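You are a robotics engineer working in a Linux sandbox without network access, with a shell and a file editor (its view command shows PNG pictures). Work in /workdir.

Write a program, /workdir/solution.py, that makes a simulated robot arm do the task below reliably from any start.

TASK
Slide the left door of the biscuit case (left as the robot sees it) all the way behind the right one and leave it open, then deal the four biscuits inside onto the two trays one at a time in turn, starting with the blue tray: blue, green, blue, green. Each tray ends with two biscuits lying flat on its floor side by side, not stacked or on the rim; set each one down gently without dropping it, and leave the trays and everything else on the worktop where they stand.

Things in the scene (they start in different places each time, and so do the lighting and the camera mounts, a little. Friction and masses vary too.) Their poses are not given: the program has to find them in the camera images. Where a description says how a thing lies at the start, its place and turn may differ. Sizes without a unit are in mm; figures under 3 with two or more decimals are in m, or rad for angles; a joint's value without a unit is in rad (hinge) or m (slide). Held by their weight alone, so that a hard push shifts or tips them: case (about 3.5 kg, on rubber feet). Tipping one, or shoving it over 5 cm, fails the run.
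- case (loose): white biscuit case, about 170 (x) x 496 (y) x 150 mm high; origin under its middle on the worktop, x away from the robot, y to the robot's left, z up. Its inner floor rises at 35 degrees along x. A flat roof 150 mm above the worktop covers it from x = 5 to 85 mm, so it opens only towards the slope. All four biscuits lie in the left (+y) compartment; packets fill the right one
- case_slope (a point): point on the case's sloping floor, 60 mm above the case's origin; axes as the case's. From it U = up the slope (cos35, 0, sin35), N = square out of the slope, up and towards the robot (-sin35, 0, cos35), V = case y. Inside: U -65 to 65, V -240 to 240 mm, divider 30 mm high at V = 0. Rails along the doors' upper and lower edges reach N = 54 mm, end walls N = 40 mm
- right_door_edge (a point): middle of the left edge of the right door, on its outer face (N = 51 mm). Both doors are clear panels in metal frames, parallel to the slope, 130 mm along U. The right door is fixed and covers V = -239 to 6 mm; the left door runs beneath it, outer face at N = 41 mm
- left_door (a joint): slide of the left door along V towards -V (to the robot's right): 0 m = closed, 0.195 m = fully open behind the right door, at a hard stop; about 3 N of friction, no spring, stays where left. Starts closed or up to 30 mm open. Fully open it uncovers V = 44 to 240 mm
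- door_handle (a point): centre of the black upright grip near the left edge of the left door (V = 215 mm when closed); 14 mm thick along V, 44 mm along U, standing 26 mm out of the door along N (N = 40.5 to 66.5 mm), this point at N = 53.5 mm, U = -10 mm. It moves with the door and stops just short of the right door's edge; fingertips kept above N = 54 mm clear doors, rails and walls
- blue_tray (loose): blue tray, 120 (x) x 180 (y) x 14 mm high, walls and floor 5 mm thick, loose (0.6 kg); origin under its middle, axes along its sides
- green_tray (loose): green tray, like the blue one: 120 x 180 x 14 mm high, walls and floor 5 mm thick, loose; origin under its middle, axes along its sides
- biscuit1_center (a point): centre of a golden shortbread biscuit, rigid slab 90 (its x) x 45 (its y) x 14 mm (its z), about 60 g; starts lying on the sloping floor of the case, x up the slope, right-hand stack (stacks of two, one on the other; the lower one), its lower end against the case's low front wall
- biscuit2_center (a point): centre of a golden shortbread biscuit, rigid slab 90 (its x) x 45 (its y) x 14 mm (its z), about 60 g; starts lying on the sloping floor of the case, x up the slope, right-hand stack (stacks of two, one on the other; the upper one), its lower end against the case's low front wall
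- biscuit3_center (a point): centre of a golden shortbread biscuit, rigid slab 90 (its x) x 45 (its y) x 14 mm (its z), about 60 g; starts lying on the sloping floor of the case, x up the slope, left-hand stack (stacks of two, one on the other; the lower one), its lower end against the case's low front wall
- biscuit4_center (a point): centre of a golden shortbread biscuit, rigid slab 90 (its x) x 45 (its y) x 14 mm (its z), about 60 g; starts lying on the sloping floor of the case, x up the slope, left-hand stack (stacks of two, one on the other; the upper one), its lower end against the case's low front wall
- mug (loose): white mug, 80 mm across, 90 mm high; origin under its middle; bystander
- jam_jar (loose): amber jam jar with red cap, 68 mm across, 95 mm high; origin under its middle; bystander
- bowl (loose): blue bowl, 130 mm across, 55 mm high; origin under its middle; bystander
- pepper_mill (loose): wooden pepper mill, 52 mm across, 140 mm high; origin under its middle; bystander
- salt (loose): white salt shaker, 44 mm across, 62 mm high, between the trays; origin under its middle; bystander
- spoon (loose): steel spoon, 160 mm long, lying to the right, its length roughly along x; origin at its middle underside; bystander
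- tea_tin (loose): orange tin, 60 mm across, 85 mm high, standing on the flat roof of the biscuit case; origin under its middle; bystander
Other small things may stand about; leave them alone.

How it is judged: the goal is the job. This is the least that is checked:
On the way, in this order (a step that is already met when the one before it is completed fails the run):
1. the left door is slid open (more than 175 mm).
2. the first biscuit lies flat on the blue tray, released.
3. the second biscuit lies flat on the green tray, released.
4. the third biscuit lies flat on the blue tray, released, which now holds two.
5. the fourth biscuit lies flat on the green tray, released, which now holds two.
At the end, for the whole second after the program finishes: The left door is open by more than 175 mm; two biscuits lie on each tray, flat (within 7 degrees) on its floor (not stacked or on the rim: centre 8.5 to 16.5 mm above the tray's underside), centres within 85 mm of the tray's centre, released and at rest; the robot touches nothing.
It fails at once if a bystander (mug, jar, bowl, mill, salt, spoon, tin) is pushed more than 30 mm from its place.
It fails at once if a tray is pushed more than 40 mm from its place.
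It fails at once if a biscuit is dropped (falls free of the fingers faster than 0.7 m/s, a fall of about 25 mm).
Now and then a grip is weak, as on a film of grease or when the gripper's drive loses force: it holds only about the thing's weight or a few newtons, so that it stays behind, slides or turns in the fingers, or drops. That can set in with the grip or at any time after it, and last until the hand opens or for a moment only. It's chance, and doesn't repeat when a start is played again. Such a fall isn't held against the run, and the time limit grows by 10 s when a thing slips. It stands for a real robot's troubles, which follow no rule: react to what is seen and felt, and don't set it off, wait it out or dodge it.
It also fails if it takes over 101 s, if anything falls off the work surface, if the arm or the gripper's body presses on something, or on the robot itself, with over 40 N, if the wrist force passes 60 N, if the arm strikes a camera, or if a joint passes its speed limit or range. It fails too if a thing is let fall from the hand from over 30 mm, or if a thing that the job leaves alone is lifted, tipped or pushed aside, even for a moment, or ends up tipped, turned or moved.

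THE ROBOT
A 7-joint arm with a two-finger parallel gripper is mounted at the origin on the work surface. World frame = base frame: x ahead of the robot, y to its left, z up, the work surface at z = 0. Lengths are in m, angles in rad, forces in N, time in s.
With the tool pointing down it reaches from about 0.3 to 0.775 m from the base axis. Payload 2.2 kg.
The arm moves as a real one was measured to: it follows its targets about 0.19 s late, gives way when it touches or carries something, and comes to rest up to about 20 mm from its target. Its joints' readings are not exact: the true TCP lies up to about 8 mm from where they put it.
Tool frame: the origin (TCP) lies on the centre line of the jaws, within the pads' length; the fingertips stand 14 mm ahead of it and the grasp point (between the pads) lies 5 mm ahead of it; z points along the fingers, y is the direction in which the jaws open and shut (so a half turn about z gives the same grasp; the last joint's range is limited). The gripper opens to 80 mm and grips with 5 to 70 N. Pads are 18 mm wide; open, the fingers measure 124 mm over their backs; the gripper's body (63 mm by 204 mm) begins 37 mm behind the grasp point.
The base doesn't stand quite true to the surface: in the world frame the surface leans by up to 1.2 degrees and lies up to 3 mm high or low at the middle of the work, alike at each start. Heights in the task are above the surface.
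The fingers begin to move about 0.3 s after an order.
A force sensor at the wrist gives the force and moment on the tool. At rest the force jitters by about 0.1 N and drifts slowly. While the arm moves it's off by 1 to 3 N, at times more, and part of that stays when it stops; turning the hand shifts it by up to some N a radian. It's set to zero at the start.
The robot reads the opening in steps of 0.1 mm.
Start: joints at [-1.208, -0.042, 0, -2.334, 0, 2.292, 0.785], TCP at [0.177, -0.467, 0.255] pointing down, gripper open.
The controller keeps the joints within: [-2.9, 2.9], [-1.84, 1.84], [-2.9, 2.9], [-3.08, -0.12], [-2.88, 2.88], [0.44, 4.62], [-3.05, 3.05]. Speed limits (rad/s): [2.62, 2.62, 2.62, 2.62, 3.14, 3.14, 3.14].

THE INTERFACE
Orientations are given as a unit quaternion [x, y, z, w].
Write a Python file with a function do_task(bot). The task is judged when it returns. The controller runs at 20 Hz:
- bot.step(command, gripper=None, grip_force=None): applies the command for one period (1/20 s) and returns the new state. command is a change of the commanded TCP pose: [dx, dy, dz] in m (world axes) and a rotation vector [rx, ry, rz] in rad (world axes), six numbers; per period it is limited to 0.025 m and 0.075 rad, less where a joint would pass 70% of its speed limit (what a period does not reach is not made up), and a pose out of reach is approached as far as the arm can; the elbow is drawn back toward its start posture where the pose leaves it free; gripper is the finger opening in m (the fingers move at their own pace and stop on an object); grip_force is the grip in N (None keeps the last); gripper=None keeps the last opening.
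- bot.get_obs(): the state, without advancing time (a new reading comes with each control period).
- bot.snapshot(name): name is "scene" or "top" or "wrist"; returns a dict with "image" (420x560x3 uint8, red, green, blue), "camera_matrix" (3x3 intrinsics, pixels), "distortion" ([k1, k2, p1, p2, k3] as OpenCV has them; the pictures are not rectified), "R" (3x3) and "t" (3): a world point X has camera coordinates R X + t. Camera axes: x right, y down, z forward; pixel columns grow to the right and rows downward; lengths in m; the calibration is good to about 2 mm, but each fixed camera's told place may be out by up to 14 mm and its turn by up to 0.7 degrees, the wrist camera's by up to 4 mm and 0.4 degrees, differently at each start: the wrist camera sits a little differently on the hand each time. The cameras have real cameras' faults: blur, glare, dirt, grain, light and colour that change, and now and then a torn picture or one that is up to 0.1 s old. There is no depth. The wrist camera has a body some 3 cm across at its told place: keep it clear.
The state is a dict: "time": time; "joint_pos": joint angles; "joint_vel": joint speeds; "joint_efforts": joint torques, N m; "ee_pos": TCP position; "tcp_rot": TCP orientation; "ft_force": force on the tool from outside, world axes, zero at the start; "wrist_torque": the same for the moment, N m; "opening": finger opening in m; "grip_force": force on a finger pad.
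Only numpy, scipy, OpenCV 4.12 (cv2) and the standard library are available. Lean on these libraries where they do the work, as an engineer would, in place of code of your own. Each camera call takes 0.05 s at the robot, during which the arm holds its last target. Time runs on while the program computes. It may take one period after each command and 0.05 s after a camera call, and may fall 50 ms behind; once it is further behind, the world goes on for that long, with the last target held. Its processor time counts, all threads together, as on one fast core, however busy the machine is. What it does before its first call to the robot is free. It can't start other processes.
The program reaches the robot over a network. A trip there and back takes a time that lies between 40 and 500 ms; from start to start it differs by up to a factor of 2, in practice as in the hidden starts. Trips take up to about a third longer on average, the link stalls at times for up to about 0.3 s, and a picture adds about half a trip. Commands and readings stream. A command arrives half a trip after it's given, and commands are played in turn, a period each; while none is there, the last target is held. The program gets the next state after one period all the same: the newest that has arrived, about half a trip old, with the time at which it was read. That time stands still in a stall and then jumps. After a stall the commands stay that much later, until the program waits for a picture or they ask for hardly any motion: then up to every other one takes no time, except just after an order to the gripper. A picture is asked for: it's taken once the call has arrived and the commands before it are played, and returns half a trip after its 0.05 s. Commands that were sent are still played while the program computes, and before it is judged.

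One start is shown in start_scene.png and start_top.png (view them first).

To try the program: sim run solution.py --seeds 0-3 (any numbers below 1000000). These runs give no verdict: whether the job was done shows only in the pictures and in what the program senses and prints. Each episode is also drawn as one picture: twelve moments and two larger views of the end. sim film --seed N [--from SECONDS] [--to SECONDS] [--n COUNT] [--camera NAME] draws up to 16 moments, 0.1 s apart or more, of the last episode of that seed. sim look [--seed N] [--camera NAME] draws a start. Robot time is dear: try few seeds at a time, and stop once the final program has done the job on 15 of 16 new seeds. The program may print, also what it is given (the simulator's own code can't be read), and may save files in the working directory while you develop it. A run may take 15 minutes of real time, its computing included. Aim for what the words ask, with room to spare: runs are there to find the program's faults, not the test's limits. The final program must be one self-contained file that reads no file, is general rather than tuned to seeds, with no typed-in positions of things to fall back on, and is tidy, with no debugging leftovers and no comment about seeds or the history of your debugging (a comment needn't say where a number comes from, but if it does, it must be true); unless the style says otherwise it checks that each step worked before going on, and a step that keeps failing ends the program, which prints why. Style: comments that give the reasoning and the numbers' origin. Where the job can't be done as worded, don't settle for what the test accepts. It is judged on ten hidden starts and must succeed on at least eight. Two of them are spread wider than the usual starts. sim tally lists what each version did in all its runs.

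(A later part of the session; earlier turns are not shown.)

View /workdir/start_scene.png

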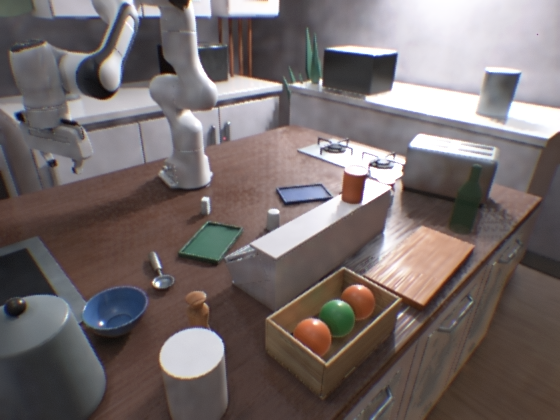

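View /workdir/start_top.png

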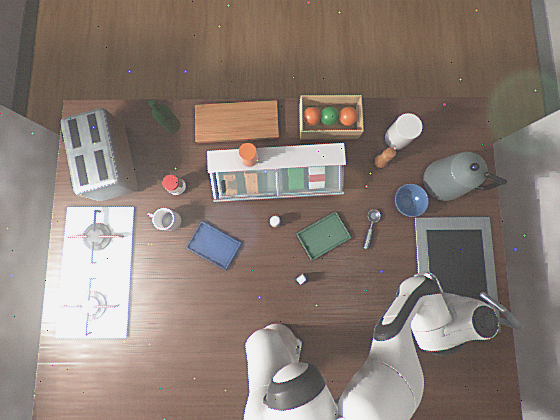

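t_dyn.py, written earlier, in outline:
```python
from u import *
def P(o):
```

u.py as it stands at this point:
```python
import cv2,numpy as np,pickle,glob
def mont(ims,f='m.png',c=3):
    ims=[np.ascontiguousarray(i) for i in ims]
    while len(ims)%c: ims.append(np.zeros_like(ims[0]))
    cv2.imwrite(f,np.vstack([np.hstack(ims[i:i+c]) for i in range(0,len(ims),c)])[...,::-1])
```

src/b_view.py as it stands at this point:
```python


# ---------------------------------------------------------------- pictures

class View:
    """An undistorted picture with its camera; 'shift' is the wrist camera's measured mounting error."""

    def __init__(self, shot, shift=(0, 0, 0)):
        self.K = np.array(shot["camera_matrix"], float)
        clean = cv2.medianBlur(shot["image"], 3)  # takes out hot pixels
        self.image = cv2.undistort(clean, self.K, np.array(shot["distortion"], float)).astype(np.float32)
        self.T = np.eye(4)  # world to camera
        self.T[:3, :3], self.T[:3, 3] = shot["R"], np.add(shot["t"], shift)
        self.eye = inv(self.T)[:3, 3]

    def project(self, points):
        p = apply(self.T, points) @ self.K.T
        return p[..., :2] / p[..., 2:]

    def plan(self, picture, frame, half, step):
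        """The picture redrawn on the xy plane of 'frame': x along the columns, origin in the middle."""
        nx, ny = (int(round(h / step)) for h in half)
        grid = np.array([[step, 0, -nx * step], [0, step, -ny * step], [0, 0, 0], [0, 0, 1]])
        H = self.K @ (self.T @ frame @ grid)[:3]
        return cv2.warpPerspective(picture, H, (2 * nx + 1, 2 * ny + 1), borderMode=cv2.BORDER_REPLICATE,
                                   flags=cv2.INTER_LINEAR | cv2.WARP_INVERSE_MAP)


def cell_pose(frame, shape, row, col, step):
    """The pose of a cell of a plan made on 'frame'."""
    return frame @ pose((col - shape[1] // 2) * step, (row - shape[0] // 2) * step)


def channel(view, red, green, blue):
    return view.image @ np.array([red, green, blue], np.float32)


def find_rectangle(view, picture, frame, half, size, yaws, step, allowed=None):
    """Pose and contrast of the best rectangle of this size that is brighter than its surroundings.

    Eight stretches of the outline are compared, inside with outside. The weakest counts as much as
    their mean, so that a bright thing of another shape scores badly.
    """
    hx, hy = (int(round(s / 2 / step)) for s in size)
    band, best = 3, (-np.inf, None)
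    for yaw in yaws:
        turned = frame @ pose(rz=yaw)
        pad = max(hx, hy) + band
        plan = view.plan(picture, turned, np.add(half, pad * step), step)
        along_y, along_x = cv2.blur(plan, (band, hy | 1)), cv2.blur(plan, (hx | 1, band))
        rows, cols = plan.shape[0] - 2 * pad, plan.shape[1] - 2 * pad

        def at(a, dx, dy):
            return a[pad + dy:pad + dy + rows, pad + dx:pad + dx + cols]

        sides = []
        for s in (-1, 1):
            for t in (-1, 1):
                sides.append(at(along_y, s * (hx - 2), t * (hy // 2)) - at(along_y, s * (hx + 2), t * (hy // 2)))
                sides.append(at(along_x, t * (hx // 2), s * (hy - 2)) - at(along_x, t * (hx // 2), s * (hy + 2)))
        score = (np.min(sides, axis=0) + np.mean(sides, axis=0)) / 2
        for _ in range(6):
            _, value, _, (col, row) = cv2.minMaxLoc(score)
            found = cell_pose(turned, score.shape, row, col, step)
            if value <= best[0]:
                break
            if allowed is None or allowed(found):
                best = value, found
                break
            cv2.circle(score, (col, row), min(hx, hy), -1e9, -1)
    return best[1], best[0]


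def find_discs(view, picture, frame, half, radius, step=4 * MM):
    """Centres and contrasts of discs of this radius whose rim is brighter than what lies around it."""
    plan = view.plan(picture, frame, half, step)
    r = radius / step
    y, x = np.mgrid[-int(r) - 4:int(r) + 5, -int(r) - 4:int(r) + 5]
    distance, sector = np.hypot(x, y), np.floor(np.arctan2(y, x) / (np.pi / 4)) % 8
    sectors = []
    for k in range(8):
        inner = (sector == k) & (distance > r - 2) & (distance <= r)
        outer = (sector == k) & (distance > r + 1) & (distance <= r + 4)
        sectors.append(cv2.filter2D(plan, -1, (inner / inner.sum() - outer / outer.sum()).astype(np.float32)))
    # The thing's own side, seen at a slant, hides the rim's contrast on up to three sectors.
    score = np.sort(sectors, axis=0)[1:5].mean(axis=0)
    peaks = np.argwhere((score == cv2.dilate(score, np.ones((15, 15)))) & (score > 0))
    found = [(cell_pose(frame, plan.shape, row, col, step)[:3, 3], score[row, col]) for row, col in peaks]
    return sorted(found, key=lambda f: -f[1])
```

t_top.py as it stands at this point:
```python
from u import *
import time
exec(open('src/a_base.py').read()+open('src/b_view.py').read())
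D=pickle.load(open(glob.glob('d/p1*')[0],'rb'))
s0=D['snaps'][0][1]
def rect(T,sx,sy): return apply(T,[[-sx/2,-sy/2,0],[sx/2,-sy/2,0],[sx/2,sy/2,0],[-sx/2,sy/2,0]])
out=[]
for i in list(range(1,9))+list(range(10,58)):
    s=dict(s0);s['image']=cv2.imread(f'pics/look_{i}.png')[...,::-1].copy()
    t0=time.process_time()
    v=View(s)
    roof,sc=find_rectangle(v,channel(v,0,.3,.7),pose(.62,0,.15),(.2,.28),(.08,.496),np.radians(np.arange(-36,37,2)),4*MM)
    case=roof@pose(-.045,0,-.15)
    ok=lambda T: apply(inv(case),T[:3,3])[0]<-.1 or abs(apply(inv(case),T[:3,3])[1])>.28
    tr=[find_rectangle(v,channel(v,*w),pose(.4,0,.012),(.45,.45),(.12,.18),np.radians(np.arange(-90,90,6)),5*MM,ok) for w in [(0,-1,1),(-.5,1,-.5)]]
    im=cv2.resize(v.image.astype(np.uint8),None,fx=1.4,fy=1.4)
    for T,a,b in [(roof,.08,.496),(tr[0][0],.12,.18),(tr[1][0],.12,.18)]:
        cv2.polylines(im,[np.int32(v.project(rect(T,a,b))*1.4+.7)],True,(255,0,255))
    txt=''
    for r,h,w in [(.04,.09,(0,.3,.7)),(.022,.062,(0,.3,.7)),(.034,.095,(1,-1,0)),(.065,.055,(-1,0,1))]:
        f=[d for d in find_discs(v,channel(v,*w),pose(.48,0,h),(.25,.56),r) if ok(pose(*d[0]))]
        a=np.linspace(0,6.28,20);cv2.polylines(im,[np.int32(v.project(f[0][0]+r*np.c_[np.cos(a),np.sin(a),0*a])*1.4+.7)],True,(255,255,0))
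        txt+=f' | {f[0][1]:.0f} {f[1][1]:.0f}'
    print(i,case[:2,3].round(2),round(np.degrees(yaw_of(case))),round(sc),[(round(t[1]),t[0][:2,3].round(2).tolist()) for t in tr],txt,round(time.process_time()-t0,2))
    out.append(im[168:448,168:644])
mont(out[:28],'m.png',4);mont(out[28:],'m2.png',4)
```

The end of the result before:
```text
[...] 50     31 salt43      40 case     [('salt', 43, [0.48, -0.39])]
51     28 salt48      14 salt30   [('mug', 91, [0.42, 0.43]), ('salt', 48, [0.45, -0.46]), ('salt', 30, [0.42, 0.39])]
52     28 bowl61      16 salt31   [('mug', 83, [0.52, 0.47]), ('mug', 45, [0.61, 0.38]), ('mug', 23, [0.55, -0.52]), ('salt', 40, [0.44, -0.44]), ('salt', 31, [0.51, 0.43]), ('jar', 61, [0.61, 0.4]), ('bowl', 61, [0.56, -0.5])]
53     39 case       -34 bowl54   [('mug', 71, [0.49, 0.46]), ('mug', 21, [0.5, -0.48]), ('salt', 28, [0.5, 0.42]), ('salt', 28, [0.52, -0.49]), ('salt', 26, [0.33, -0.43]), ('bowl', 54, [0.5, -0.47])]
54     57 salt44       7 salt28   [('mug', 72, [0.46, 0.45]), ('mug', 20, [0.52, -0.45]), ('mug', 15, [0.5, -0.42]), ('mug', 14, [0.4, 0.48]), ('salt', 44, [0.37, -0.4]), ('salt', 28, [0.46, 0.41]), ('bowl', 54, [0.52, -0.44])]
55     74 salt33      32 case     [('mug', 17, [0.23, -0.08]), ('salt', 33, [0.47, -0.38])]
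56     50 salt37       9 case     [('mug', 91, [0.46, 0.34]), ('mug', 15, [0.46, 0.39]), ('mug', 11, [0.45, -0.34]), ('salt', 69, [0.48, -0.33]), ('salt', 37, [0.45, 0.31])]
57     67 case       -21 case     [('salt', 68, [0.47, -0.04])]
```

```bash
cd /workdir; cat > src/c_match.py <<'E'


# ---------------------------------------------------------------- matching a thing's edges to a picture

GREY, GOLD = (1 / 3, 1 / 3, 1 / 3), (1, 0, -1)


def edge(a, b, bright, colour, n=10):
    """n probes across the edge from a to b (mm); 'colour' (RGB weights) is higher towards 'bright'."""
    points = np.linspace(a, b, n) * MM
    return points, np.tile(np.array(bright, float), (n, 1)), np.tile(np.array(colour, float), (n, 1))


def outline(half_x, half_y, z, colour, n=10):
    """The four edges of a rectangle (mm) whose inside is the bright side; the corners are left out."""
    x, y = half_x, half_y
    return ([edge((s * x, -0.8 * y, z), (s * x, 0.8 * y, z), (-s, 0, 0), colour, n) for s in (1, -1)]
            + [edge((-0.85 * x, s * y, z), (0.85 * x, s * y, z), (0, -s, 0), colour, n) for s in (1, -1)])


class Matcher:
    """Scores poses of a set of edges by the contrast that the picture shows across them."""

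    def __init__(self, view, edges):
        self.view = view
        self.points, self.sides, self.colours = (np.vstack(part) for part in zip(*edges))
        self.owner = np.repeat(np.arange(len(edges)), [len(e[0]) for e in edges])
        self.blurred = {}

    def contrast(self, poses, width):
        """Contrast of every probe in every pose, 'width' pixels to each side; NaN where out of sight."""
        view = self.view
        if width not in self.blurred:
            self.blurred[width] = cv2.GaussianBlur(view.image, (0, 0), 0.6 * width)
            self.blurred[width][view.hidden] = np.nan
        P = (view.K @ (view.T @ poses)[:, :3]).astype(np.float32)
        reach = width * np.mean((P[0, 2] @ np.c_[self.points, np.ones(len(self.points))].T)) / view.K[0, 0]
        probes = np.vstack([self.points + reach * self.sides, self.points - reach * self.sides])
        p = P @ np.c_[probes, np.ones(len(probes))].T.astype(np.float32)
        seen = cv2.remap(self.blurred[width], p[:, 0] / p[:, 2], p[:, 1] / p[:, 2], cv2.INTER_LINEAR,
                         borderValue=(np.nan,) * 3)
        n = len(self.points)
        return np.einsum("pnc,nc->pn", seen[:, :n] - seen[:, n:], self.colours.astype(np.float32))

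    def scores(self, poses, width):
        # The root keeps one glaring edge from outvoting many faint ones.
        c = np.nan_to_num(self.contrast(poses, width))
        return (c / (c * c + 25) ** 0.25).mean(axis=1)

    def search(self, T, spans, steps, widths=(4, 2, 1)):
        """The best pose near T: a grid over +-spans (x, y, z, rx, ry, rz in T's axes), then finer ones.

        Changes of z follow the line of sight, which keeps them from moving the edges as a whole.
        """
        steps = np.array(steps, float)
        sight = apply(inv(T), self.view.eye) - self.points.mean(axis=0)
        sight = sight / sight[2] if abs(sight[2]) > 0.5 * np.linalg.norm(sight) else np.array([0, 0, 1])

        def grid(counts):
            return np.stack(np.meshgrid(*[np.arange(-k, k + 1) for k in counts]), axis=-1).reshape(-1, 6)

        def poses(changes):
            out = np.tile(np.eye(4), (len(changes), 1, 1))
            out[:, :3, :3] = Rotation.from_rotvec(changes[:, 3:]).as_matrix()
            out[:, :3, 3] = changes[:, :3] * (1, 1, 0) + changes[:, 2:3] * sight
            return T @ out

        def best_of(changes, width):
            return changes[np.argmax(self.scores(poses(changes), width))]

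        best = best_of(grid([int(round(s / d)) if d else 0 for s, d in zip(spans, steps)]) * steps, widths[0])
        around = grid(steps > 0 + np.zeros(6, int)) if False else grid((steps > 0).astype(int))
        for width in (*widths, widths[-1]):
            steps /= 2
            for _ in range(5):
                last, best = best, best_of(best + around * steps, width)
                if np.array_equal(last, best):
                    break
        return poses(best[None])[0]

    def strengths(self, T, width=2):
        """Median contrast of each edge in this pose; 0 for one that is out of sight."""
        c = self.contrast(T[None], width)[0]
        parts = [c[(self.owner == k) & np.isfinite(c)] for k in range(self.owner[-1] + 1)]
        return np.array([np.median(p) if len(p) > 2 else 0.0 for p in parts])
E
sed -i 's/grid(steps > 0 + np.zeros(6, int)) if False else //' src/c_match.py
python3 - <<'E'
s=open('/workdir/src/b_view.py').read()
s=s.replace('''        self.eye = inv(self.T)[:3, 3]
''','''        self.eye = inv(self.T)[:3, 3]
        self.hidden = np.zeros(self.image.shape[:2], bool)
''')
open('/workdir/src/b_view.py','w').write(s)
E
cat > t_m.py <<'E'
from t_dyn import *
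import time
exec(open('src/c_match.py').read())
np.set_printoptions(precision=2)
def draw(v,items,im=None,k=1):
    if im is None: im=cv2.resize(v.image.astype(np.uint8),None,fx=k,fy=k)
    for T,edges in items:
        for e in edges:
            for p in v.project(apply(T,e[0])): cv2.circle(im,tuple(np.int32(np.clip((p+.5)*k,-9999,9999))),1,(255,0,255),-1)
    return im
def fingers(op,pad=9):
    E=[]
    for s in (1,-1):
        y=s*(op*500+pad)
        E+=[edge((9,y,5),(9,y,12.5),(0,s,0),GREY),edge((9,y+s*1,14),(9,y+s*4,14),(0,0,-1),GREY,5)]
    return E
def holes(z=0):
    a=np.arange(8)*np.pi/4;d=np.c_[np.cos(a),np.sin(a),0*a]
    return [((np.array([x,y,z])+2*d)*MM,d,np.tile([1,0,0],(8,1))) for x in(34.5,11.5,-11.5,-34.5) for y in(10,-10)]
if __name__=='__main__':
  ims=[]
  for f in sorted(glob.glob('d/p2*')):
    D=pickle.load(open(f,'rb'))
    for n,s,o in (D['snaps'][1],D['snaps'][3]):
        v=View(s);H=inv(v.T)@inv(M0) if 0 else None
        s3,o3=D['snaps'][3][1:];M=inv(P(o3))@inv(View(s3).T); H=inv(v.T)@inv(M)
        t0=time.process_time()
        m=Matcher(v,fingers(o['opening']))
        # search in camera-ish axes
        T=m.search(H,(.004,.005,.004,0,0,0),(.001,.0005,.001,0,0,0),(3,2,1))
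        print(f,n,(inv(H)@T)[:3,3]*1000,m.strengths(T),time.process_time()-t0)
        ims.append(draw(v,[(T,fingers(o['opening']))],k=2)[700:,560:])
  mont(ims,c=2)
E
python3 t_m.py
```

View /workdir/m.png

```text
d/p2_02.pkl far0 [-0.52 -2.   -5.87] [100.99 105.64 107.56  92.68] 0.012273999000000035
d/p2_02.pkl near20 [-1.8  -1.64 -4.25] [55.03 78.36 59.99 69.15] 0.010386777999999985
d/p2_03.pkl far0 [-0.97  1.64 -5.94] [134.19  26.53 109.13  76.74] 0.009098426999999853
d/p2_03.pkl near20 [-1.91  1.91 -4.69] [130.09 113.02 121.65 107.73] 0.009206467000000051
d/p2_04.pkl far0 [-1.95 -1.74 -2.81] [95.7  39.23 72.18 31.86] 0.010080548000000134
d/p2_04.pkl near20 [-2.67 -1.46 -1.94] [90.23 42.11 75.07 37.62] 0.008667896000000175
d/p2_05.pkl far0 [-2.58  1.42 -3.87] [145.21  10.99  85.29  71.76] 0.009166237000000077
d/p2_05.pkl near20 [-3.43  1.69 -3.  ] [142.59  82.48  97.76  81.62] 0.009252237999999968
d/p2_06.pkl far0 [ 0.56  2.08 -6.06] [121.26  98.52  92.97  95.14] 0.008905587000000104
d/p2_06.pkl near20 [-0.14  2.3  -5.12] [114.81 105.09  97.72 105.85] 0.00990807699999996
d/p2_07.pkl far0 [ 1.96  2.34 -4.44] [128.12  65.76  78.11  52.01] 0.009866606999999972
d/p2_07.pkl near20 [ 1.43  2.55 -3.81] [119.1   73.87  71.06  53.66] 0.009860106999999951
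```

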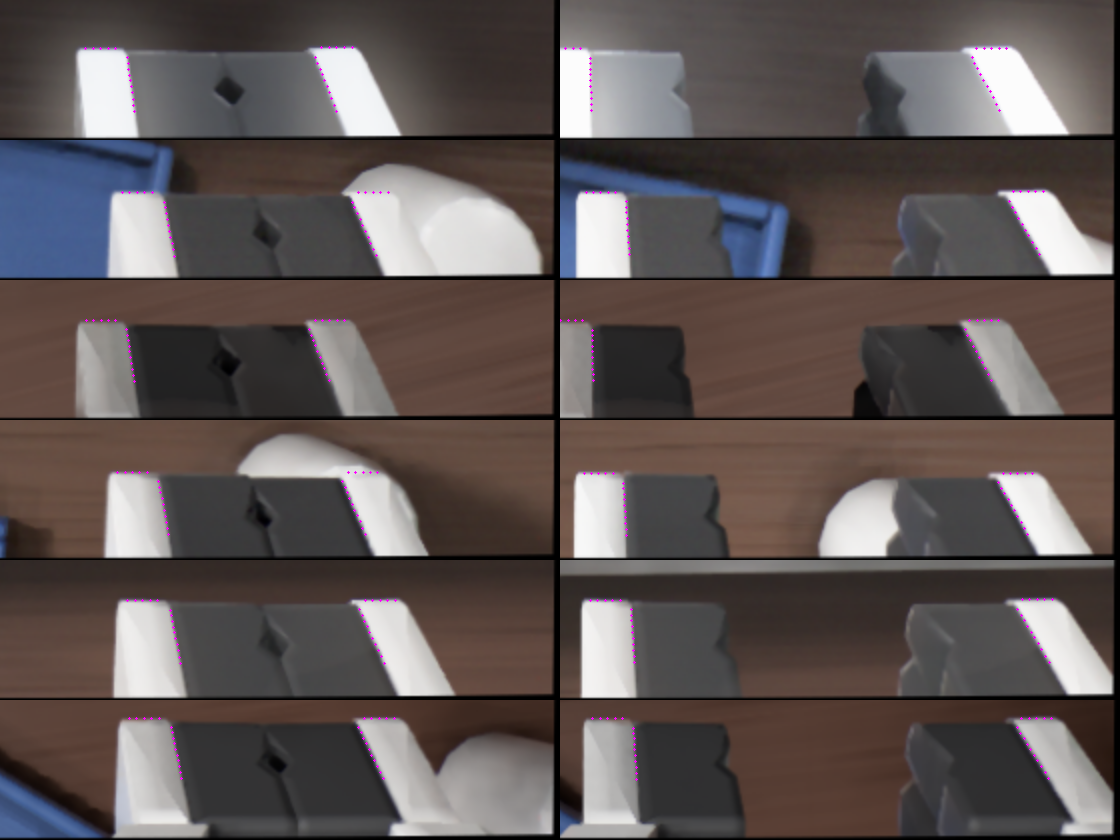

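```bash
cd /workdir; cat > t_m2.py <<'E'
from t_m import *
def case_edges():
    return [edge((-55,248,40),(45,248,40),(0,-1,0),(0,.3,.7),20),
            edge((-71,20,54),(-71,240,54),(1,0,0),(-.5,.5,.7),25),
            edge((52,20,66),(52,240,66),(1,0,0),GREY,25)]
ims=[]
for f in sorted(glob.glob('d/p2*')):
    D=pickle.load(open(f,'rb'))
    n,s,o=D['snaps'][3];v=View(s);H=P(o)
    T=Matcher(v,fingers(o['opening'],9.2)).search(H,(.004,.005,.005,0,0,0),(.001,.0005,.001,0,0,0),(3,2,1))
    sh=v.T[:3,:3]@(H[:3,3]-T[:3,3]);print(f,(inv(H)@T)[:3,3]*1000)
    for k in (1,3):
        n,s,o=D['snaps'][k];v=View(s,sh)
        t0=time.process_time()
        m=Matcher(v,case_edges())
        C=D['S']@inv(SLOPE)
        S=m.search(D['S'],(.03,.03,.012,0,0,.04),(.003,.003,.004,0,0,.02),(6,3,1))
        print(' ',n,difference(S,D['S'])*1000,m.strengths(S),round(time.process_time()-t0,3))
        items=[(S,case_edges())]
        for V in (.105,.185):
            mm=Matcher(v,outline(45,22.5,0,GOLD)[::1]+holes())
            B=mm.search(S@pose(-.02,V,.028),(.008,.012,.006,0,0,.04),(.002,.002,.003,0,0,.02),(3,2,1))
            mm=Matcher(v,holes());B=mm.search(B,(0,)*6,(.001,.001,.002,0,0,.02),(2,1))
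            print('      ',difference(inv(S)@B,np.eye(4))*1000,B[:3,3]*1000);items.append((B,holes()))
        ims.append(draw(v,items))
mont(ims,c=4)
E
python3 t_m2.py
```

View /workdir/m.png

```text
d/p2_02.pkl [-2.65 -1.44 -3.12]
  far0 [ 12.06 -12.41  20.63 -12.87  -0.9   18.43] [61.52 41.18 60.35] 0.112
       [-24.11  99.67  20.    -0.    -0.   -11.25] [589.86 160.17  81.9 ]
       [-23.32 185.06  22.19  -0.     0.    -3.75] [581.73 245.19  83.04]
  near20 [ 11.95  -8.57  11.59 -12.16  -0.85  17.41] [83.2  48.46 44.9 ] 0.066
       [-19.77  96.16  27.94   0.    -0.   -10.  ] [589.15 160.58  81.96]
       [-19.07 181.62  30.06   0.     0.    -5.  ] [581.07 245.67  83.07]
d/p2_03.pkl [-2.71  2.19 -3.62]
  far0 [  2.33 -15.33  16.75  -2.86  -0.2    4.1 ] [82.83 44.61 65.18] 0.065
       [-22.67 102.93  22.81   0.    -0.    -5.  ] [593.3   97.74  82.14]
       [-22.33 186.08  24.5   -0.     0.     1.25] [586.47 180.61  83.47]
  near20 [  2.36 -14.71  17.1   -6.44  -0.45   9.22] [81.07 47.4  55.  ] 0.067
       [-23.42 103.07  22.31   0.    -0.   -12.5 ] [592.47  98.28  81.28]
       [-22.54 186.4   24.06   0.    -0.    -6.25] [585.61 181.35  82.69]
d/p2_04.pkl [-3.39 -1.25 -1.06]
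  far0 [  6.23   4.78   8.76 -17.53   3.73  25.6 ] [136.07  50.76  35.58] 0.073
       [-21.14 104.38  25.81   0.    -0.   -15.  ] [598.39  26.72  75.91]
       [-19.82 185.17  27.81   0.     0.   -10.  ] [613.11 106.19  76.86]
  near20 [  0.2  -25.71   8.76 -18.23   3.88  26.62] [115.36  45.25  28.5 ] 0.068
       [-21.75 115.63  25.31  -0.     0.   -20.  ] [594.09   7.3   74.87]
       [-20.36 196.75  27.37   0.     0.   -12.5 ] [608.8   87.11  75.85]
d/p2_05.pkl [-4.1   1.88 -2.19]
  far0 [13.67 -8.19 13.54 -7.89 -0.   11.26] [109.44  55.16  79.07] 0.062
       [-22.69 104.03  22.06  -0.     0.    -7.5 ] [608.26  27.53  77.78]
       [-22.18 185.52  23.31  -0.     0.    -2.5 ] [607.04 109.01  78.45]
  near20 [13.51 -6.7  12.21 -8.6   0.   12.29] [106.7   58.62  69.74] 0.069
       [-22.79 103.72  23.06  -0.    -0.    -8.75] [607.34  28.66  77.14]
       [-22.15 185.34  24.31  -0.    -0.     0.  ] [606.15 110.29  77.83]
d/p2_06.pkl [-0.8   2.54 -4.25]
  far0 [-12.5   -8.4   19.63  -7.17   0.    10.24] [98.08 36.35 69.68] 0.065
       [-23.54 101.82  22.44   0.     0.   -11.25] [605.31  93.12  83.78]
       [-22.61 186.71  24.06   0.     0.    -2.5 ] [604.26 178.01  85.03]
  near20 [  4.93  12.41 -14.25  -6.45   0.     9.22] [118.82   5.75  66.48] 0.071
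       [-24.66  99.92  35.81  -0.    -0.   -10.  ] [614.27 112.04  60.3 ]
       [-34.37 196.6    8.81  -0.     0.     8.75] [620.92 208.62  31.99]
d/p2_07.pkl [ 0.71  2.8  -2.94]
  far0 [  2.59  -0.33  19.84 -12.83   1.35  18.43] [143.36  51.16  57.92] 0.059
       [-22.79 103.41  23.    -0.    -0.    -8.75] [598.14 137.86  84.27]
       [-21.65 188.26  25.81  -0.     0.    -3.75] [604.78 222.47  86.14]
  near20 [  1.36 -18.63  20.32 -14.97   1.57  21.5 ] [74.12 44.46 52.01] 0.076
       [-23.85 101.82  22.06  -0.     0.   -20.  ] [596.12 117.92  83.18]
       [-19.71 184.72  31.06  -0.     0.   -36.25] [601.26 200.81  91.68]
```

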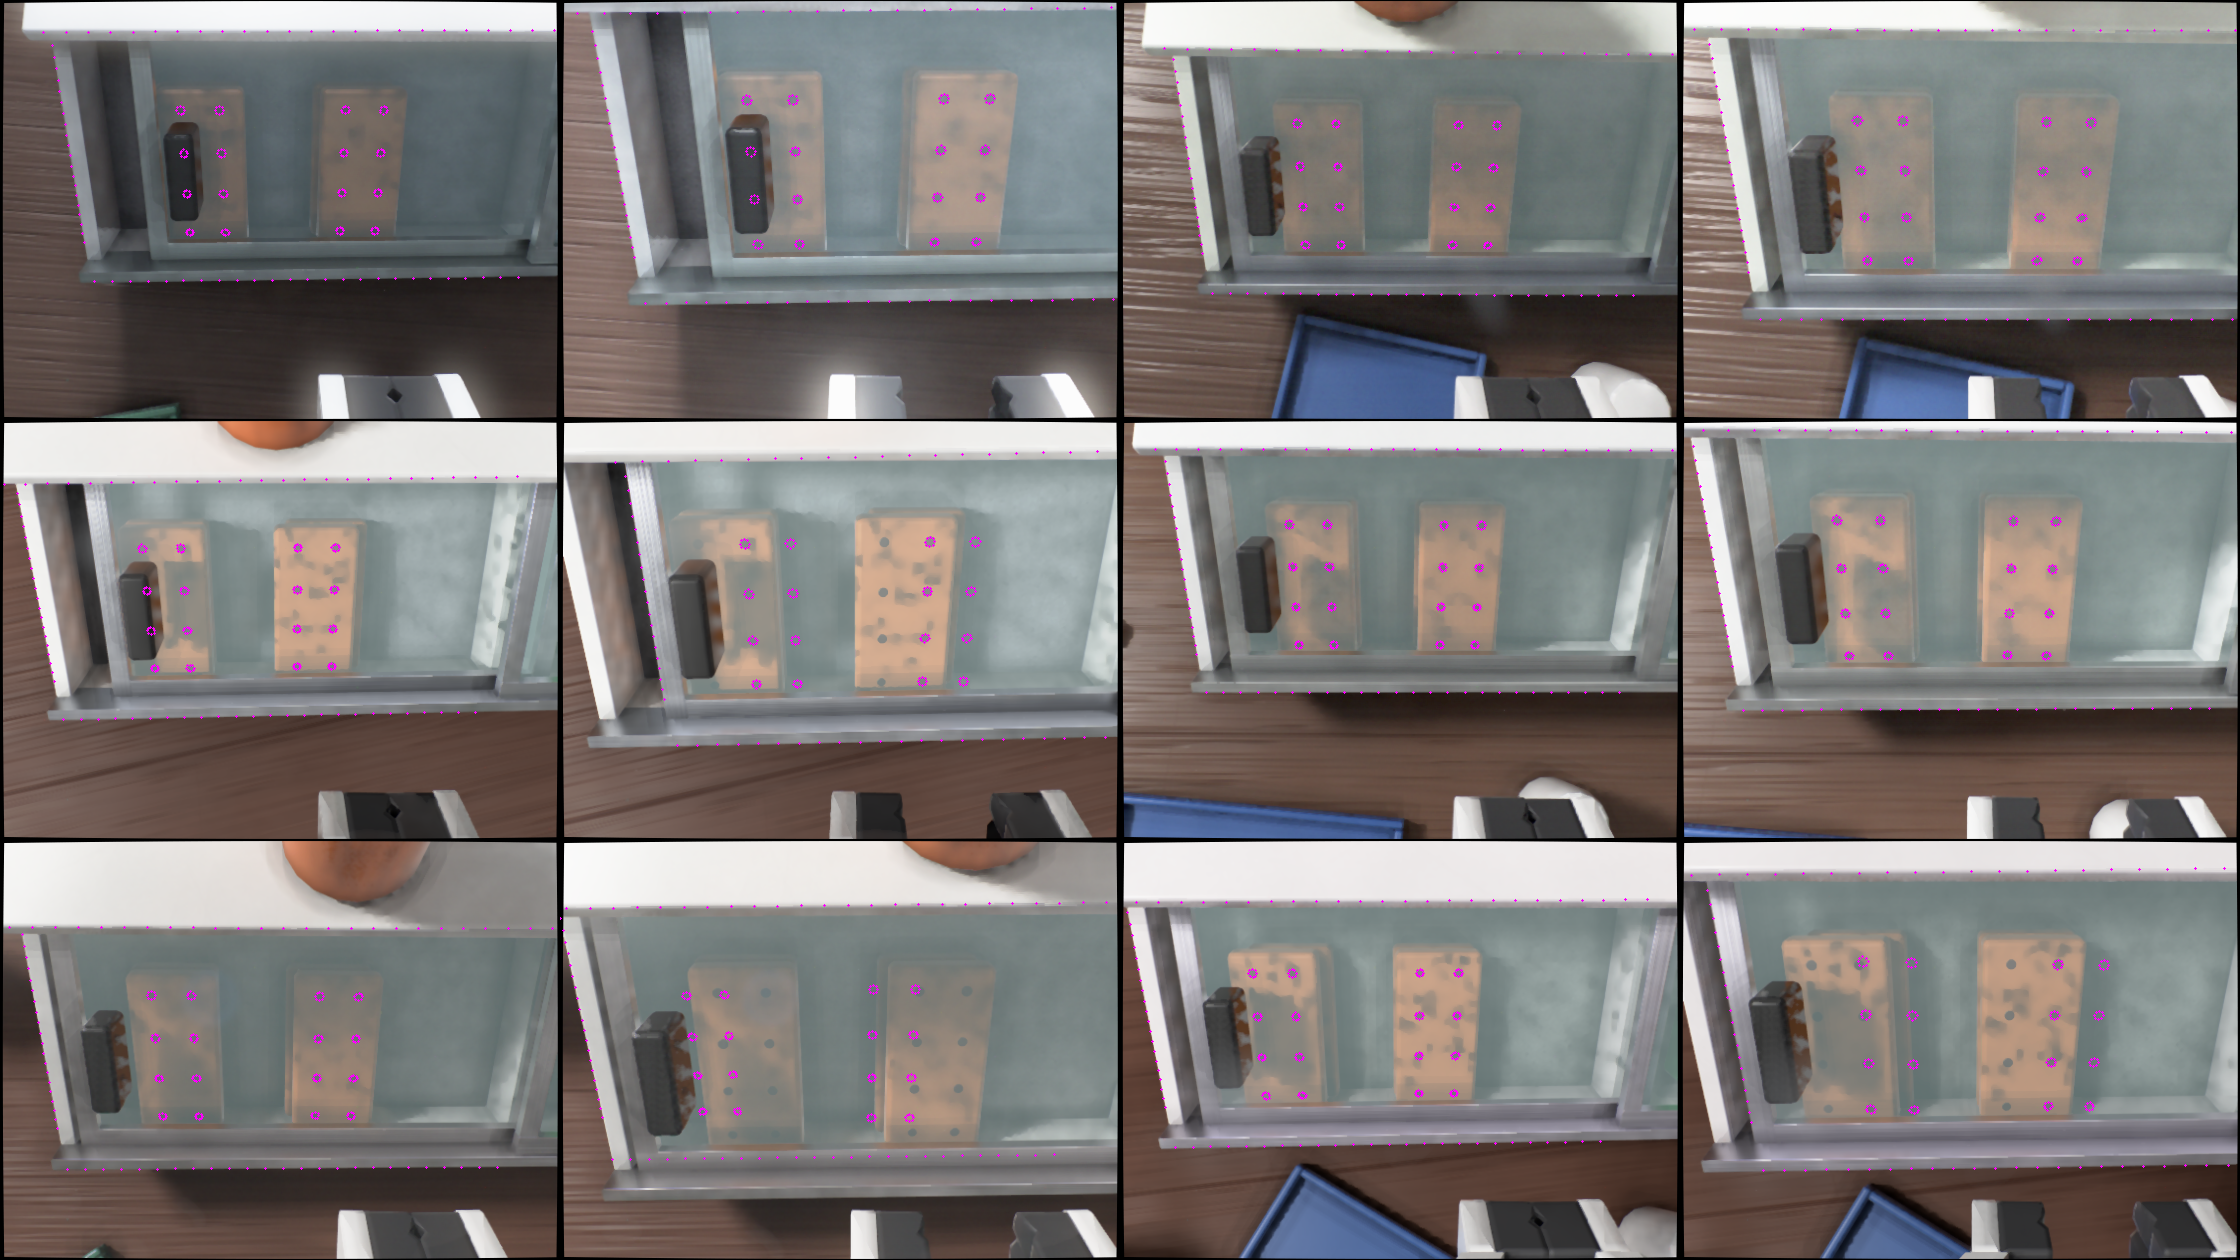

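```bash
cd /workdir; for s in $(seq 56 110); do sim look --seed $s --camera top >/dev/null; done; cat > t_top3.py <<'E'
from u import *
exec(open('src/a_base.py').read()+open('src/b_view.py').read())
D=pickle.load(open(glob.glob('d/p1*')[0],'rb'))
s0=D['snaps'][0][1];R=[]
for i in list(range(1,9))+list(range(10,113)):
    s=dict(s0);s['image']=cv2.imread(f'pics/look_{i}.png')[...,::-1].copy()
    v=View(s)
    roof,sc=find_rectangle(v,channel(v,0,.3,.7),pose(.62,0,.15),(.2,.28),(.08,.496),np.radians(np.arange(-36,37,2)),4*MM)
    case=roof@pose(-.045,0,-.15)
    for n,r,h,w,th in [('mug',.04,.09,(0,.3,.7),40),('jar',.034,.095,(1,-1,0),20)]:
        f=find_discs(v,channel(v,*w),case@pose(-.05,.36,h),(.16,.12),r)
        if f and f[0][1]>th:
            p=apply(inv(case),f[0][0])*1000
            d=np.hypot(max(abs(p[0]+55)-35,0),max(p[1]-287,0))-r*1000
            R.append((round(d),i-2,n,p[:2].round().tolist()))
for r in sorted(R)[:20]:print(r)
E
python3 t_top3.py
```

```text
(-11, 23, 'mug', [-90.0, 316.0])
(-5, 15, 'jar', [-34.0, 316.0])
(-1, 8, 'jar', [-18.0, 320.0])
(-1, 96, 'jar', [6.0, 308.0])
(3, 49, 'jar', [-42.0, 324.0])
(4, 88, 'mug', [-114.0, 324.0])
(7, 21, 'jar', [-18.0, 328.0])
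(7, 62, 'jar', [-66.0, 328.0])
(8, 52, 'jar', [6.0, 320.0])
(9, 37, 'mug', [-122.0, 324.0])
(11, 107, 'jar', [-14.0, 332.0])
(11, 107, 'mug', [-134.0, 312.0])
(12, 19, 'mug', [-126.0, 324.0])
(13, 18, 'mug', [-62.0, 340.0])
(15, 24, 'jar', [-54.0, 336.0])
(15, 70, 'jar', [-62.0, 336.0])
(17, 35, 'mug', [-66.0, 344.0])
(23, 76, 'jar', [-14.0, 344.0])
(30, 63, 'mug', [50.0, 240.0])
(32, 46, 'jar', [-10.0, 352.0])
```

```bash
cd /workdir; cat > src/d_arm.py <<'E'


# ---------------------------------------------------------------- the arm

PERIOD = 0.05
TIP = 14 * MM  # fingertips ahead of the TCP
# The Franka arm's published link table (a, d, quarter turns of alpha); it reproduces the reported TCP.
LINKS = [pose(rx=turns * np.pi / 2) @ pose(a, 0, d) for a, d, turns in
         [(0, .333, 0), (0, 0, -1), (0, .316, 1), (.0825, 0, 1), (-.0825, .384, -1), (0, 0, 1), (.088, 0, 1)]]
FLANGE_TO_TCP = pose(z=0.2054, rz=-np.pi / 4)
# The controller drops whatever exceeds 70 % of a joint's speed limit, so moves are paced at 60 %.
JOINT_STEP = 0.6 * PERIOD * np.array([2.62] * 4 + [3.14] * 3)
# Fitted to logged moves: the pull towards the start posture (per s), and how far friction holds each
# joint behind its target (rad).
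POSTURE_PULL = 0.6 * np.array([0, 1, 1, 1, 1, 1, 0])
JOINT_PLAY = np.array([0.006, 0.004, 0.005, 0.006, 0.007, 0.022, 0.020])


def jacobian(joints):
    T, axes, origins = np.eye(4), [], []
    for link, angle in zip(LINKS, joints):
        T = T @ link @ pose(rz=angle)
        axes.append(T[:3, 2])
        origins.append(T[:3, 3])
    tcp = (T @ FLANGE_TO_TCP)[:3, 3]
    return np.vstack([np.cross(axes, tcp - np.array(origins)).T, np.transpose(axes)])


class Arm:
    """Streams smooth moves and cancels the arm's standing error.

    The error is estimated as the difference between the commands, delayed and smoothed as link and arm
    delay and smooth them, and the readings. Unlike an integrator this does not overshoot on a slow link.
    """

    def __init__(self, bot):
        self.bot = bot
        self.state = bot.get_obs()
        self.goal = self.sent = self.pose  # where the tool should be, and the sum of all commands
        self.echo = [self.sent]            # the commands, smoothed as the arm smooths them
        self.readings = [self.sent]
        self.delay = 5                     # periods from a command to its effect in the readings
        self.offset = np.zeros(6)
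        self.posture = np.array(self.state["joint_pos"])
        self.joints = self.posture.copy()  # forecast of the controller's joint targets
        self.J = jacobian(self.joints)
        self.slack = np.zeros(7)
        self.grip = {}
        self.forces = [np.array(self.state["ft_force"])]
        self.camera_shift = np.zeros(3)

    @property
    def pose(self):
        T = np.eye(4)
        T[:3, :3] = Rotation.from_quat(self.state["tcp_rot"]).as_matrix()
        T[:3, 3] = self.state["ee_pos"]
        return T

    @property
    def opening(self):
        return self.state["opening"]

    def force(self, readings=2):
        return np.mean(self.forces[-readings:], axis=0)

    def jaws(self, opening, force=None):
        """Order for the fingers; it goes out with the next period."""
        self.grip = {"gripper": opening, "grip_force": force}

    def joint_change(self, change):
        pull = PERIOD * POSTURE_PULL * (self.posture - self.joints)
        return pull + np.linalg.lstsq(self.J, change - self.J @ pull, rcond=None)[0]

    def tick(self, goal=None, learn=True, free_axis=None):
        """One period towards 'goal'. No error is learnt along 'free_axis', where contact is expected."""
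        goal = self.goal if goal is None else goal
        travel = difference(goal, self.goal)
        self.goal = goal
        self.slack = np.clip(self.slack + self.joint_change(travel), -JOINT_PLAY, JOINT_PLAY)
        friction = self.J @ self.slack
        step = difference(moved(goal, self.offset + friction), self.sent)
        step /= max(1, np.linalg.norm(step[:3]) / 0.0245, np.linalg.norm(step[3:]) / 0.074)
        self.joints = self.joints + self.joint_change(step)
        self.J = jacobian(self.joints)
        last_time = self.state["time"]
        self.state = self.bot.step(step, **self.grip)
        self.grip = {}
        self.sent = moved(self.sent, step)
        self.forces.append(np.array(self.state["ft_force"]))
        self.readings.append(self.pose)
        wanted = moved(self.sent, -friction)
        self.echo.append(moved(self.echo[-1], 0.3 * difference(wanted, self.echo[-1])))

        if not learn or self.state["time"] == last_time or len(self.echo) < self.delay + 3:
            return
        then = self.echo[-1 - self.delay]
        surprise = difference(then, self.readings[-1]) - self.offset
        # While the arm moves, a doubt about the delay looks like an error along the path: that part is
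        # left out, and at speed the rest too.
        speed = difference(self.echo[-1], self.echo[-3 - self.delay]) / (PERIOD * (self.delay + 2))
        pace = np.linalg.norm(speed[:3]) + 0.15 * np.linalg.norm(speed[3:])
        surprise[:3] -= speed[:3] * (surprise[:3] @ speed[:3]) / (speed[:3] @ speed[:3] + 0.015 ** 2)
        if free_axis is not None:
            surprise[:3] -= free_axis * (surprise[:3] @ free_axis)
        self.offset += 0.3 / (1 + (pace / 0.08) ** 2) * surprise

    def measure_delay(self):
        """Line the readings of the last move up with its commands."""
        echo, seen = (np.array(h[-50:])[:, :3, 3] for h in (self.echo, self.readings))
        misfit = [np.linalg.norm(seen[16:] - echo[16 - k:len(echo) - k], axis=1).mean() for k in range(16)]
        self.delay = int(np.argmin(misfit))

    def move(self, *poses, speed=0.45, stop=None, free_axis=None):
        """Go through these poses, rounding the corners. Returns False if 'stop()' ended the move early."""
        start, legs, begin = self.goal, [], 0.0
        for a, b in zip((start, *poses), poses):
            change = difference(b, a)
            length, turn = np.linalg.norm(change[:3]), np.linalg.norm(change[3:])
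            # A cubic ease peaks at 1.5 times its mean speed and accelerates by 6 length / time^2.
            time = max(1.5 * length / speed, 1.5 * turn / 1.4, np.sqrt(6 * length / 1.5), np.sqrt(turn), 0.15)
            if legs:
                begin -= 0.35 * min(time, legs[-1][2])
            legs.append((change, begin, time))
            begin += time

        def at(t):
            T = start
            for change, first, time in legs:
                u = np.clip((t - first) / time, 0, 1)
                T = moved(T, change * u * u * (3 - 2 * u))
            return T

        t = 0.0
        while t < begin:
            need = np.abs(self.joint_change(difference(at(t + PERIOD), self.goal))) / JOINT_STEP
            t += PERIOD / np.clip(need.max(), 1, 5)
            self.tick(at(t), free_axis=free_axis)
            if stop is not None and stop():
                return False
        return True

    def settle(self, tolerance, timeout=1.5, stop=None, free_axis=None):
        """Wait until the readings are within 'tolerance' of the goal; False on 'stop()' or time-out."""
        for _ in range(int(timeout / PERIOD)):
            error = difference(self.goal, self.pose)
            if free_axis is not None:
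                error[:3] -= free_axis * (error[:3] @ free_axis)
            if np.linalg.norm(error[:3]) < tolerance and np.linalg.norm(error[3:]) < 0.02 + 4 * tolerance:
                return True
            self.tick(free_axis=free_axis)
            if stop is not None and stop():
                break
        return False

    def wait(self, done, timeout):
        """Hold the command until 'done()'; False on time-out."""
        for _ in range(int(timeout / PERIOD)):
            if done():
                return True
            self.tick(learn=False)
        return done()

    def touch_guard(self, limit):
        """A test for more than 'limit' N on top of the force read now (its zero wanders)."""
        rest = self.force(4)
        return lambda: np.linalg.norm(self.force() - rest) > limit

    def look(self, camera="wrist", rest=7):
        """A picture, after 'rest' periods in which the arm, 0.19 s behind its commands, comes to a stop."""
        for _ in range(rest):
            self.tick(learn=False)
        shot = self.bot.snapshot(camera)
        self.state = self.bot.get_obs()
        self.joints = np.array(self.state["joint_pos"])
        self.echo += [self.echo[-1]] * self.delay
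        return View(shot, self.camera_shift if camera == "wrist" else (0, 0, 0))
E
cat > src/z_log.py <<'E'

import pickle as _pk, os as _os, traceback as _tb, time as _tm
_real=do_task
class _Bot:
    def __init__(s,b): s.b=b; s.D={'snaps':[],'log':[],'notes':[]}; s.arm=None
    def get_obs(s): return s.b.get_obs()
    def step(s,c,gripper=None,grip_force=None):
        o=s.b.step(c,gripper=gripper,grip_force=grip_force); a=s.arm
        s.D['log'].append((a.goal,o,np.array(c),a.offset.copy(),a.slack.copy(),gripper,a.joints.copy())); return o
    def snapshot(s,n):
        r=s.b.snapshot(n); s.D['snaps'].append((n,r,s.b.get_obs(),s.arm.camera_shift.copy(),len(s.D['log']))); return r
_oi=Arm.__init__
def _ni(self,bot): bot.arm=self; _oi(self,bot)
Arm.__init__=_ni
def do_task(bot):
    global _B
    np.set_printoptions(precision=1,suppress=True,linewidth=200)
    _B=b=_Bot(bot)
    try: _real(b)
    except Exception: print(_tb.format_exc())
    f=f'd/r_{_tm.time_ns()//1000%10**11}.pkl'; print('saved',f,'delay',b.arm.delay); _pk.dump(b.D,open(f,'wb'))
E
cat > src/p3.py <<'E'

def fingers(op,pad=9.2):
    E=[]
    for s in (1,-1):
        y=s*(op*500+pad)
        E+=[edge((9,y,5),(9,y,12.5),(0,s,0),GREY),edge((9,y+s*1,14),(9,y+s*4,14),(0,0,-1),GREY,5)]
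    return E
def holes(z=0):
    a=np.arange(8)*np.pi/4;d=np.c_[np.cos(a),np.sin(a),0*a]
    return [((np.array([x,y,z])+2*d)*MM,d,np.tile([1,0,0],(8,1))) for x in(34.5,11.5,-11.5,-34.5) for y in(10,-10)]
CE=[edge((-55,248,40),(45,248,40),(0,-1,0),(-.7,.5,.7),20),edge((-71,20,54),(-71,240,54),(1,0,0),(-.5,.5,.7),25),edge((52,20,66),(52,240,66),(1,0,0),GREY,25)]
def bis(v,B):
    B=Matcher(v,outline(45,22.5,0,GOLD)+holes()).search(B,(.008,.010,.009,0,0,.04),(.002,.002,.003,0,0,.02),(3,2,1))
    return Matcher(v,holes()).search(B,(0,)*6,(.001,.001,.002,0,0,.02),(2,1))
def tips(F,u,v,n,roll=0,pitch=0): return F@pose(u*MM,v*MM,n*MM)@pose(rx=roll)@pose(ry=pitch)@pose(z=TIP)@DOWN
def do_task(bot):
    arm=Arm(bot); v=arm.look('top',0)
    roof,sc=find_rectangle(v,channel(v,0,.3,.7),pose(.62,0,.15),(.2,.28),(.08,.496),np.radians(np.arange(-36,37,2)),4*MM)
    S=roof@pose(-.045,0,-.15)@SLOPE
    ok=lambda T: apply(inv(roof),T[:3,3])[0]<-.145 or abs(apply(inv(roof),T[:3,3])[1])>.28
    tr=[find_rectangle(v,channel(v,*w),pose(.4,0,.012),(.45,.45),(.12,.18),np.radians(np.arange(-90,90,6)),5*MM,ok)[0] for w in [(0,-1,1),(-.5,1,-.5)]]
    arm.jaws(.022); arm.move(tips(S,14,120,210)); arm.measure_delay(); v=arm.look()
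    H=arm.pose
    T=Matcher(v,fingers(arm.opening)).search(H,(.004,.005,.005,0,0,0),(.001,.0005,.001,0,0,0),(3,2,1))
    print('finger',(inv(H)@T)[:3,3]*1000); arm.camera_shift=v.T[:3,:3]@(T[:3,3]-H[:3,3])*-1
    v.T[:3,3]+=arm.camera_shift; v.eye=inv(v.T)[:3,3]
    S0=S;S=Matcher(v,CE).search(S,(.03,.03,.012,0,0,.04),(.003,.003,.004,0,0,.02),(6,3,1))
    R=bis(v,S@pose(-.02,.105,.028)); d=apply(inv(S),R[:3,3]);print('R',d*1000); S=S@pose(d[0]+.02,0,d[2]-.028)
    S=Matcher(v,CE[:1]).search(S,(0,.004,0,0,0,0),(0,.001,0,0,0,0),(2,1))
    sh=difference(S,S0)[:3];print('shift',sh*1000)
    R=bis(v,S@pose(-.02,.105,.028));print('R',apply(inv(S),R[:3,3])*1000)
    def touch(F,u,vv,n0,n1,name):
        arm.move(tips(F,u,vv,n0+15),tips(F,u,vv,n0));arm.settle(.001);arm.wait(lambda:0,.2);g=arm.touch_guard(4)
        hit=not arm.move(tips(F,u,vv,n1),speed=.015,stop=g) or arm.wait(g,.6)
        print(name,hit,apply(inv(F)@arm.pose,[0,0,TIP])*1000,arm.force(),arm.state['time'])
        arm.move(tips(F,u,vv,n0+10))
    arm.jaws(0)
    touch(S,-10,120,55,30,'glass')
    arm.move(tips(S,-10,120,90),tips(S,-10,246,90),tips(S,-10,246,53));print(arm.settle(.003),arm.state['time'])
    g=arm.touch_guard(12)
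    arm.move(tips(S,-10,50,53),speed=.15,stop=g);arm.move(tips(S,-10,25,53),speed=.03,stop=g);arm.wait(g,.5)
    print('door',apply(inv(S)@arm.pose,[0,0,TIP])*1000,arm.force(),arm.state['time'])
    arm.move(tips(S,-10,55,70),tips(S,14,110,210));v=arm.look()
    arm.move(tips(S,-20,180,80));v=arm.look();L=bis(v,S@pose(-.02,.185,.028));print('L',apply(inv(S),L[:3,3])*1000)
    touch(L,0,0,10,-12,'biscuit')
    if not _os.path.exists('d/body'):
        open('d/body','w')
        arm.jaws(.08)
        for vv in (146,):pass
        arm.jaws(.0)
    arm.jaws(.057);arm.move(tips(L,-2,0,30));arm.wait(lambda:arm.opening>.055,1.5)
    arm.move(tips(L,-2,0,6,0,-.05));print(arm.settle(.0015),arm.state['time']);g=arm.touch_guard(6)
    arm.move(tips(L,-2,0,-10,0,-.05),speed=.05,stop=g);print(arm.settle(.0012,stop=g),arm.state['time'])
    arm.jaws(.03,25);arm.wait(lambda:0,1);print(arm.opening,arm.state['grip_force']);arm.look(rest=0)
    Tt=tr[0].copy();Tt[:3,3]+=sh
    arm.move(tips(L,4,0,100),tips(Tt,10,-21,160));arm.look()
    arm.move(tips(Tt,0,0,60));arm.look()
    touch(Tt,0,0,18,-20,'tray')
    arm.move(tips(Tt,0,0,0),speed=.05);arm.wait(lambda:0,.4)
    arm.jaws(.055);arm.wait(lambda:arm.opening>.052,1.5);arm.move(tips(Tt,0,0,40),tips(Tt,10,-21,140));arm.look()
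    # hand body against the handle
    arm.jaws(.075)
    arm.move(tips(S,-20,105,110))
    for vv in (105,112,118): touch(S,-20,vv,32,8,'body%d'%vv) if vv<113 else None
    arm.move(tips(S,-20,105,110));arm.look();arm.look('top',0)
E
python3 - <<'E'
s=open('/workdir/src/p3.py').read()
# the camera sees the fingers at T though they are at H: shift camera coordinates so that H projects where T did
s=s.replace("@(T[:3,3]-H[:3,3])*-1","@(T[:3,3]-H[:3,3])")
open('/workdir/src/p3.py','w').write(s)
E
cat src/{a_base,b_view,c_match,d_arm,p3,z_log}.py > probe3.py; sim run probe3.py --seeds 10
```

```text
seed 10: ran (3.86 s, 0.09 s of it while the program computed)
  peaks (forces smoothed over 0.04 s; joint_speed as a share of its limit): {'wrist_N': 1.81, 'joint_speed': 0.5}
  printed:
    Traceback (most recent call last):
      File "/workdir/probe3.py", line 488, in do_task
        try: _real(b)
             ~~~~~^^^
      File "/workdir/probe3.py", line 426, in do_task
        arm.jaws(.022); arm.move(tips(S,14,120,210)); arm.measure_delay(); v=arm.look()
                                                      ~~~~~~~~~~~~~~~~~^^
      File "/workdir/probe3.py", line 338, in measure_delay
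        misfit = [np.linalg.norm(seen[16:] - echo[16 - k:len(echo) - k], axis=1).mean() for k in range(16)]
                                 ~~~~~~~~~~^~~~~~~~~~~~~~~~~~~~~~~~~~~~
    ValueError: operands could not be broadcast together with shapes (27,3) (32,3) 
    
    saved d/r_15496669042.pkl delay 5
seed 10 drawn, picture: /workdir/pics/film_8_10.png
1 run
```

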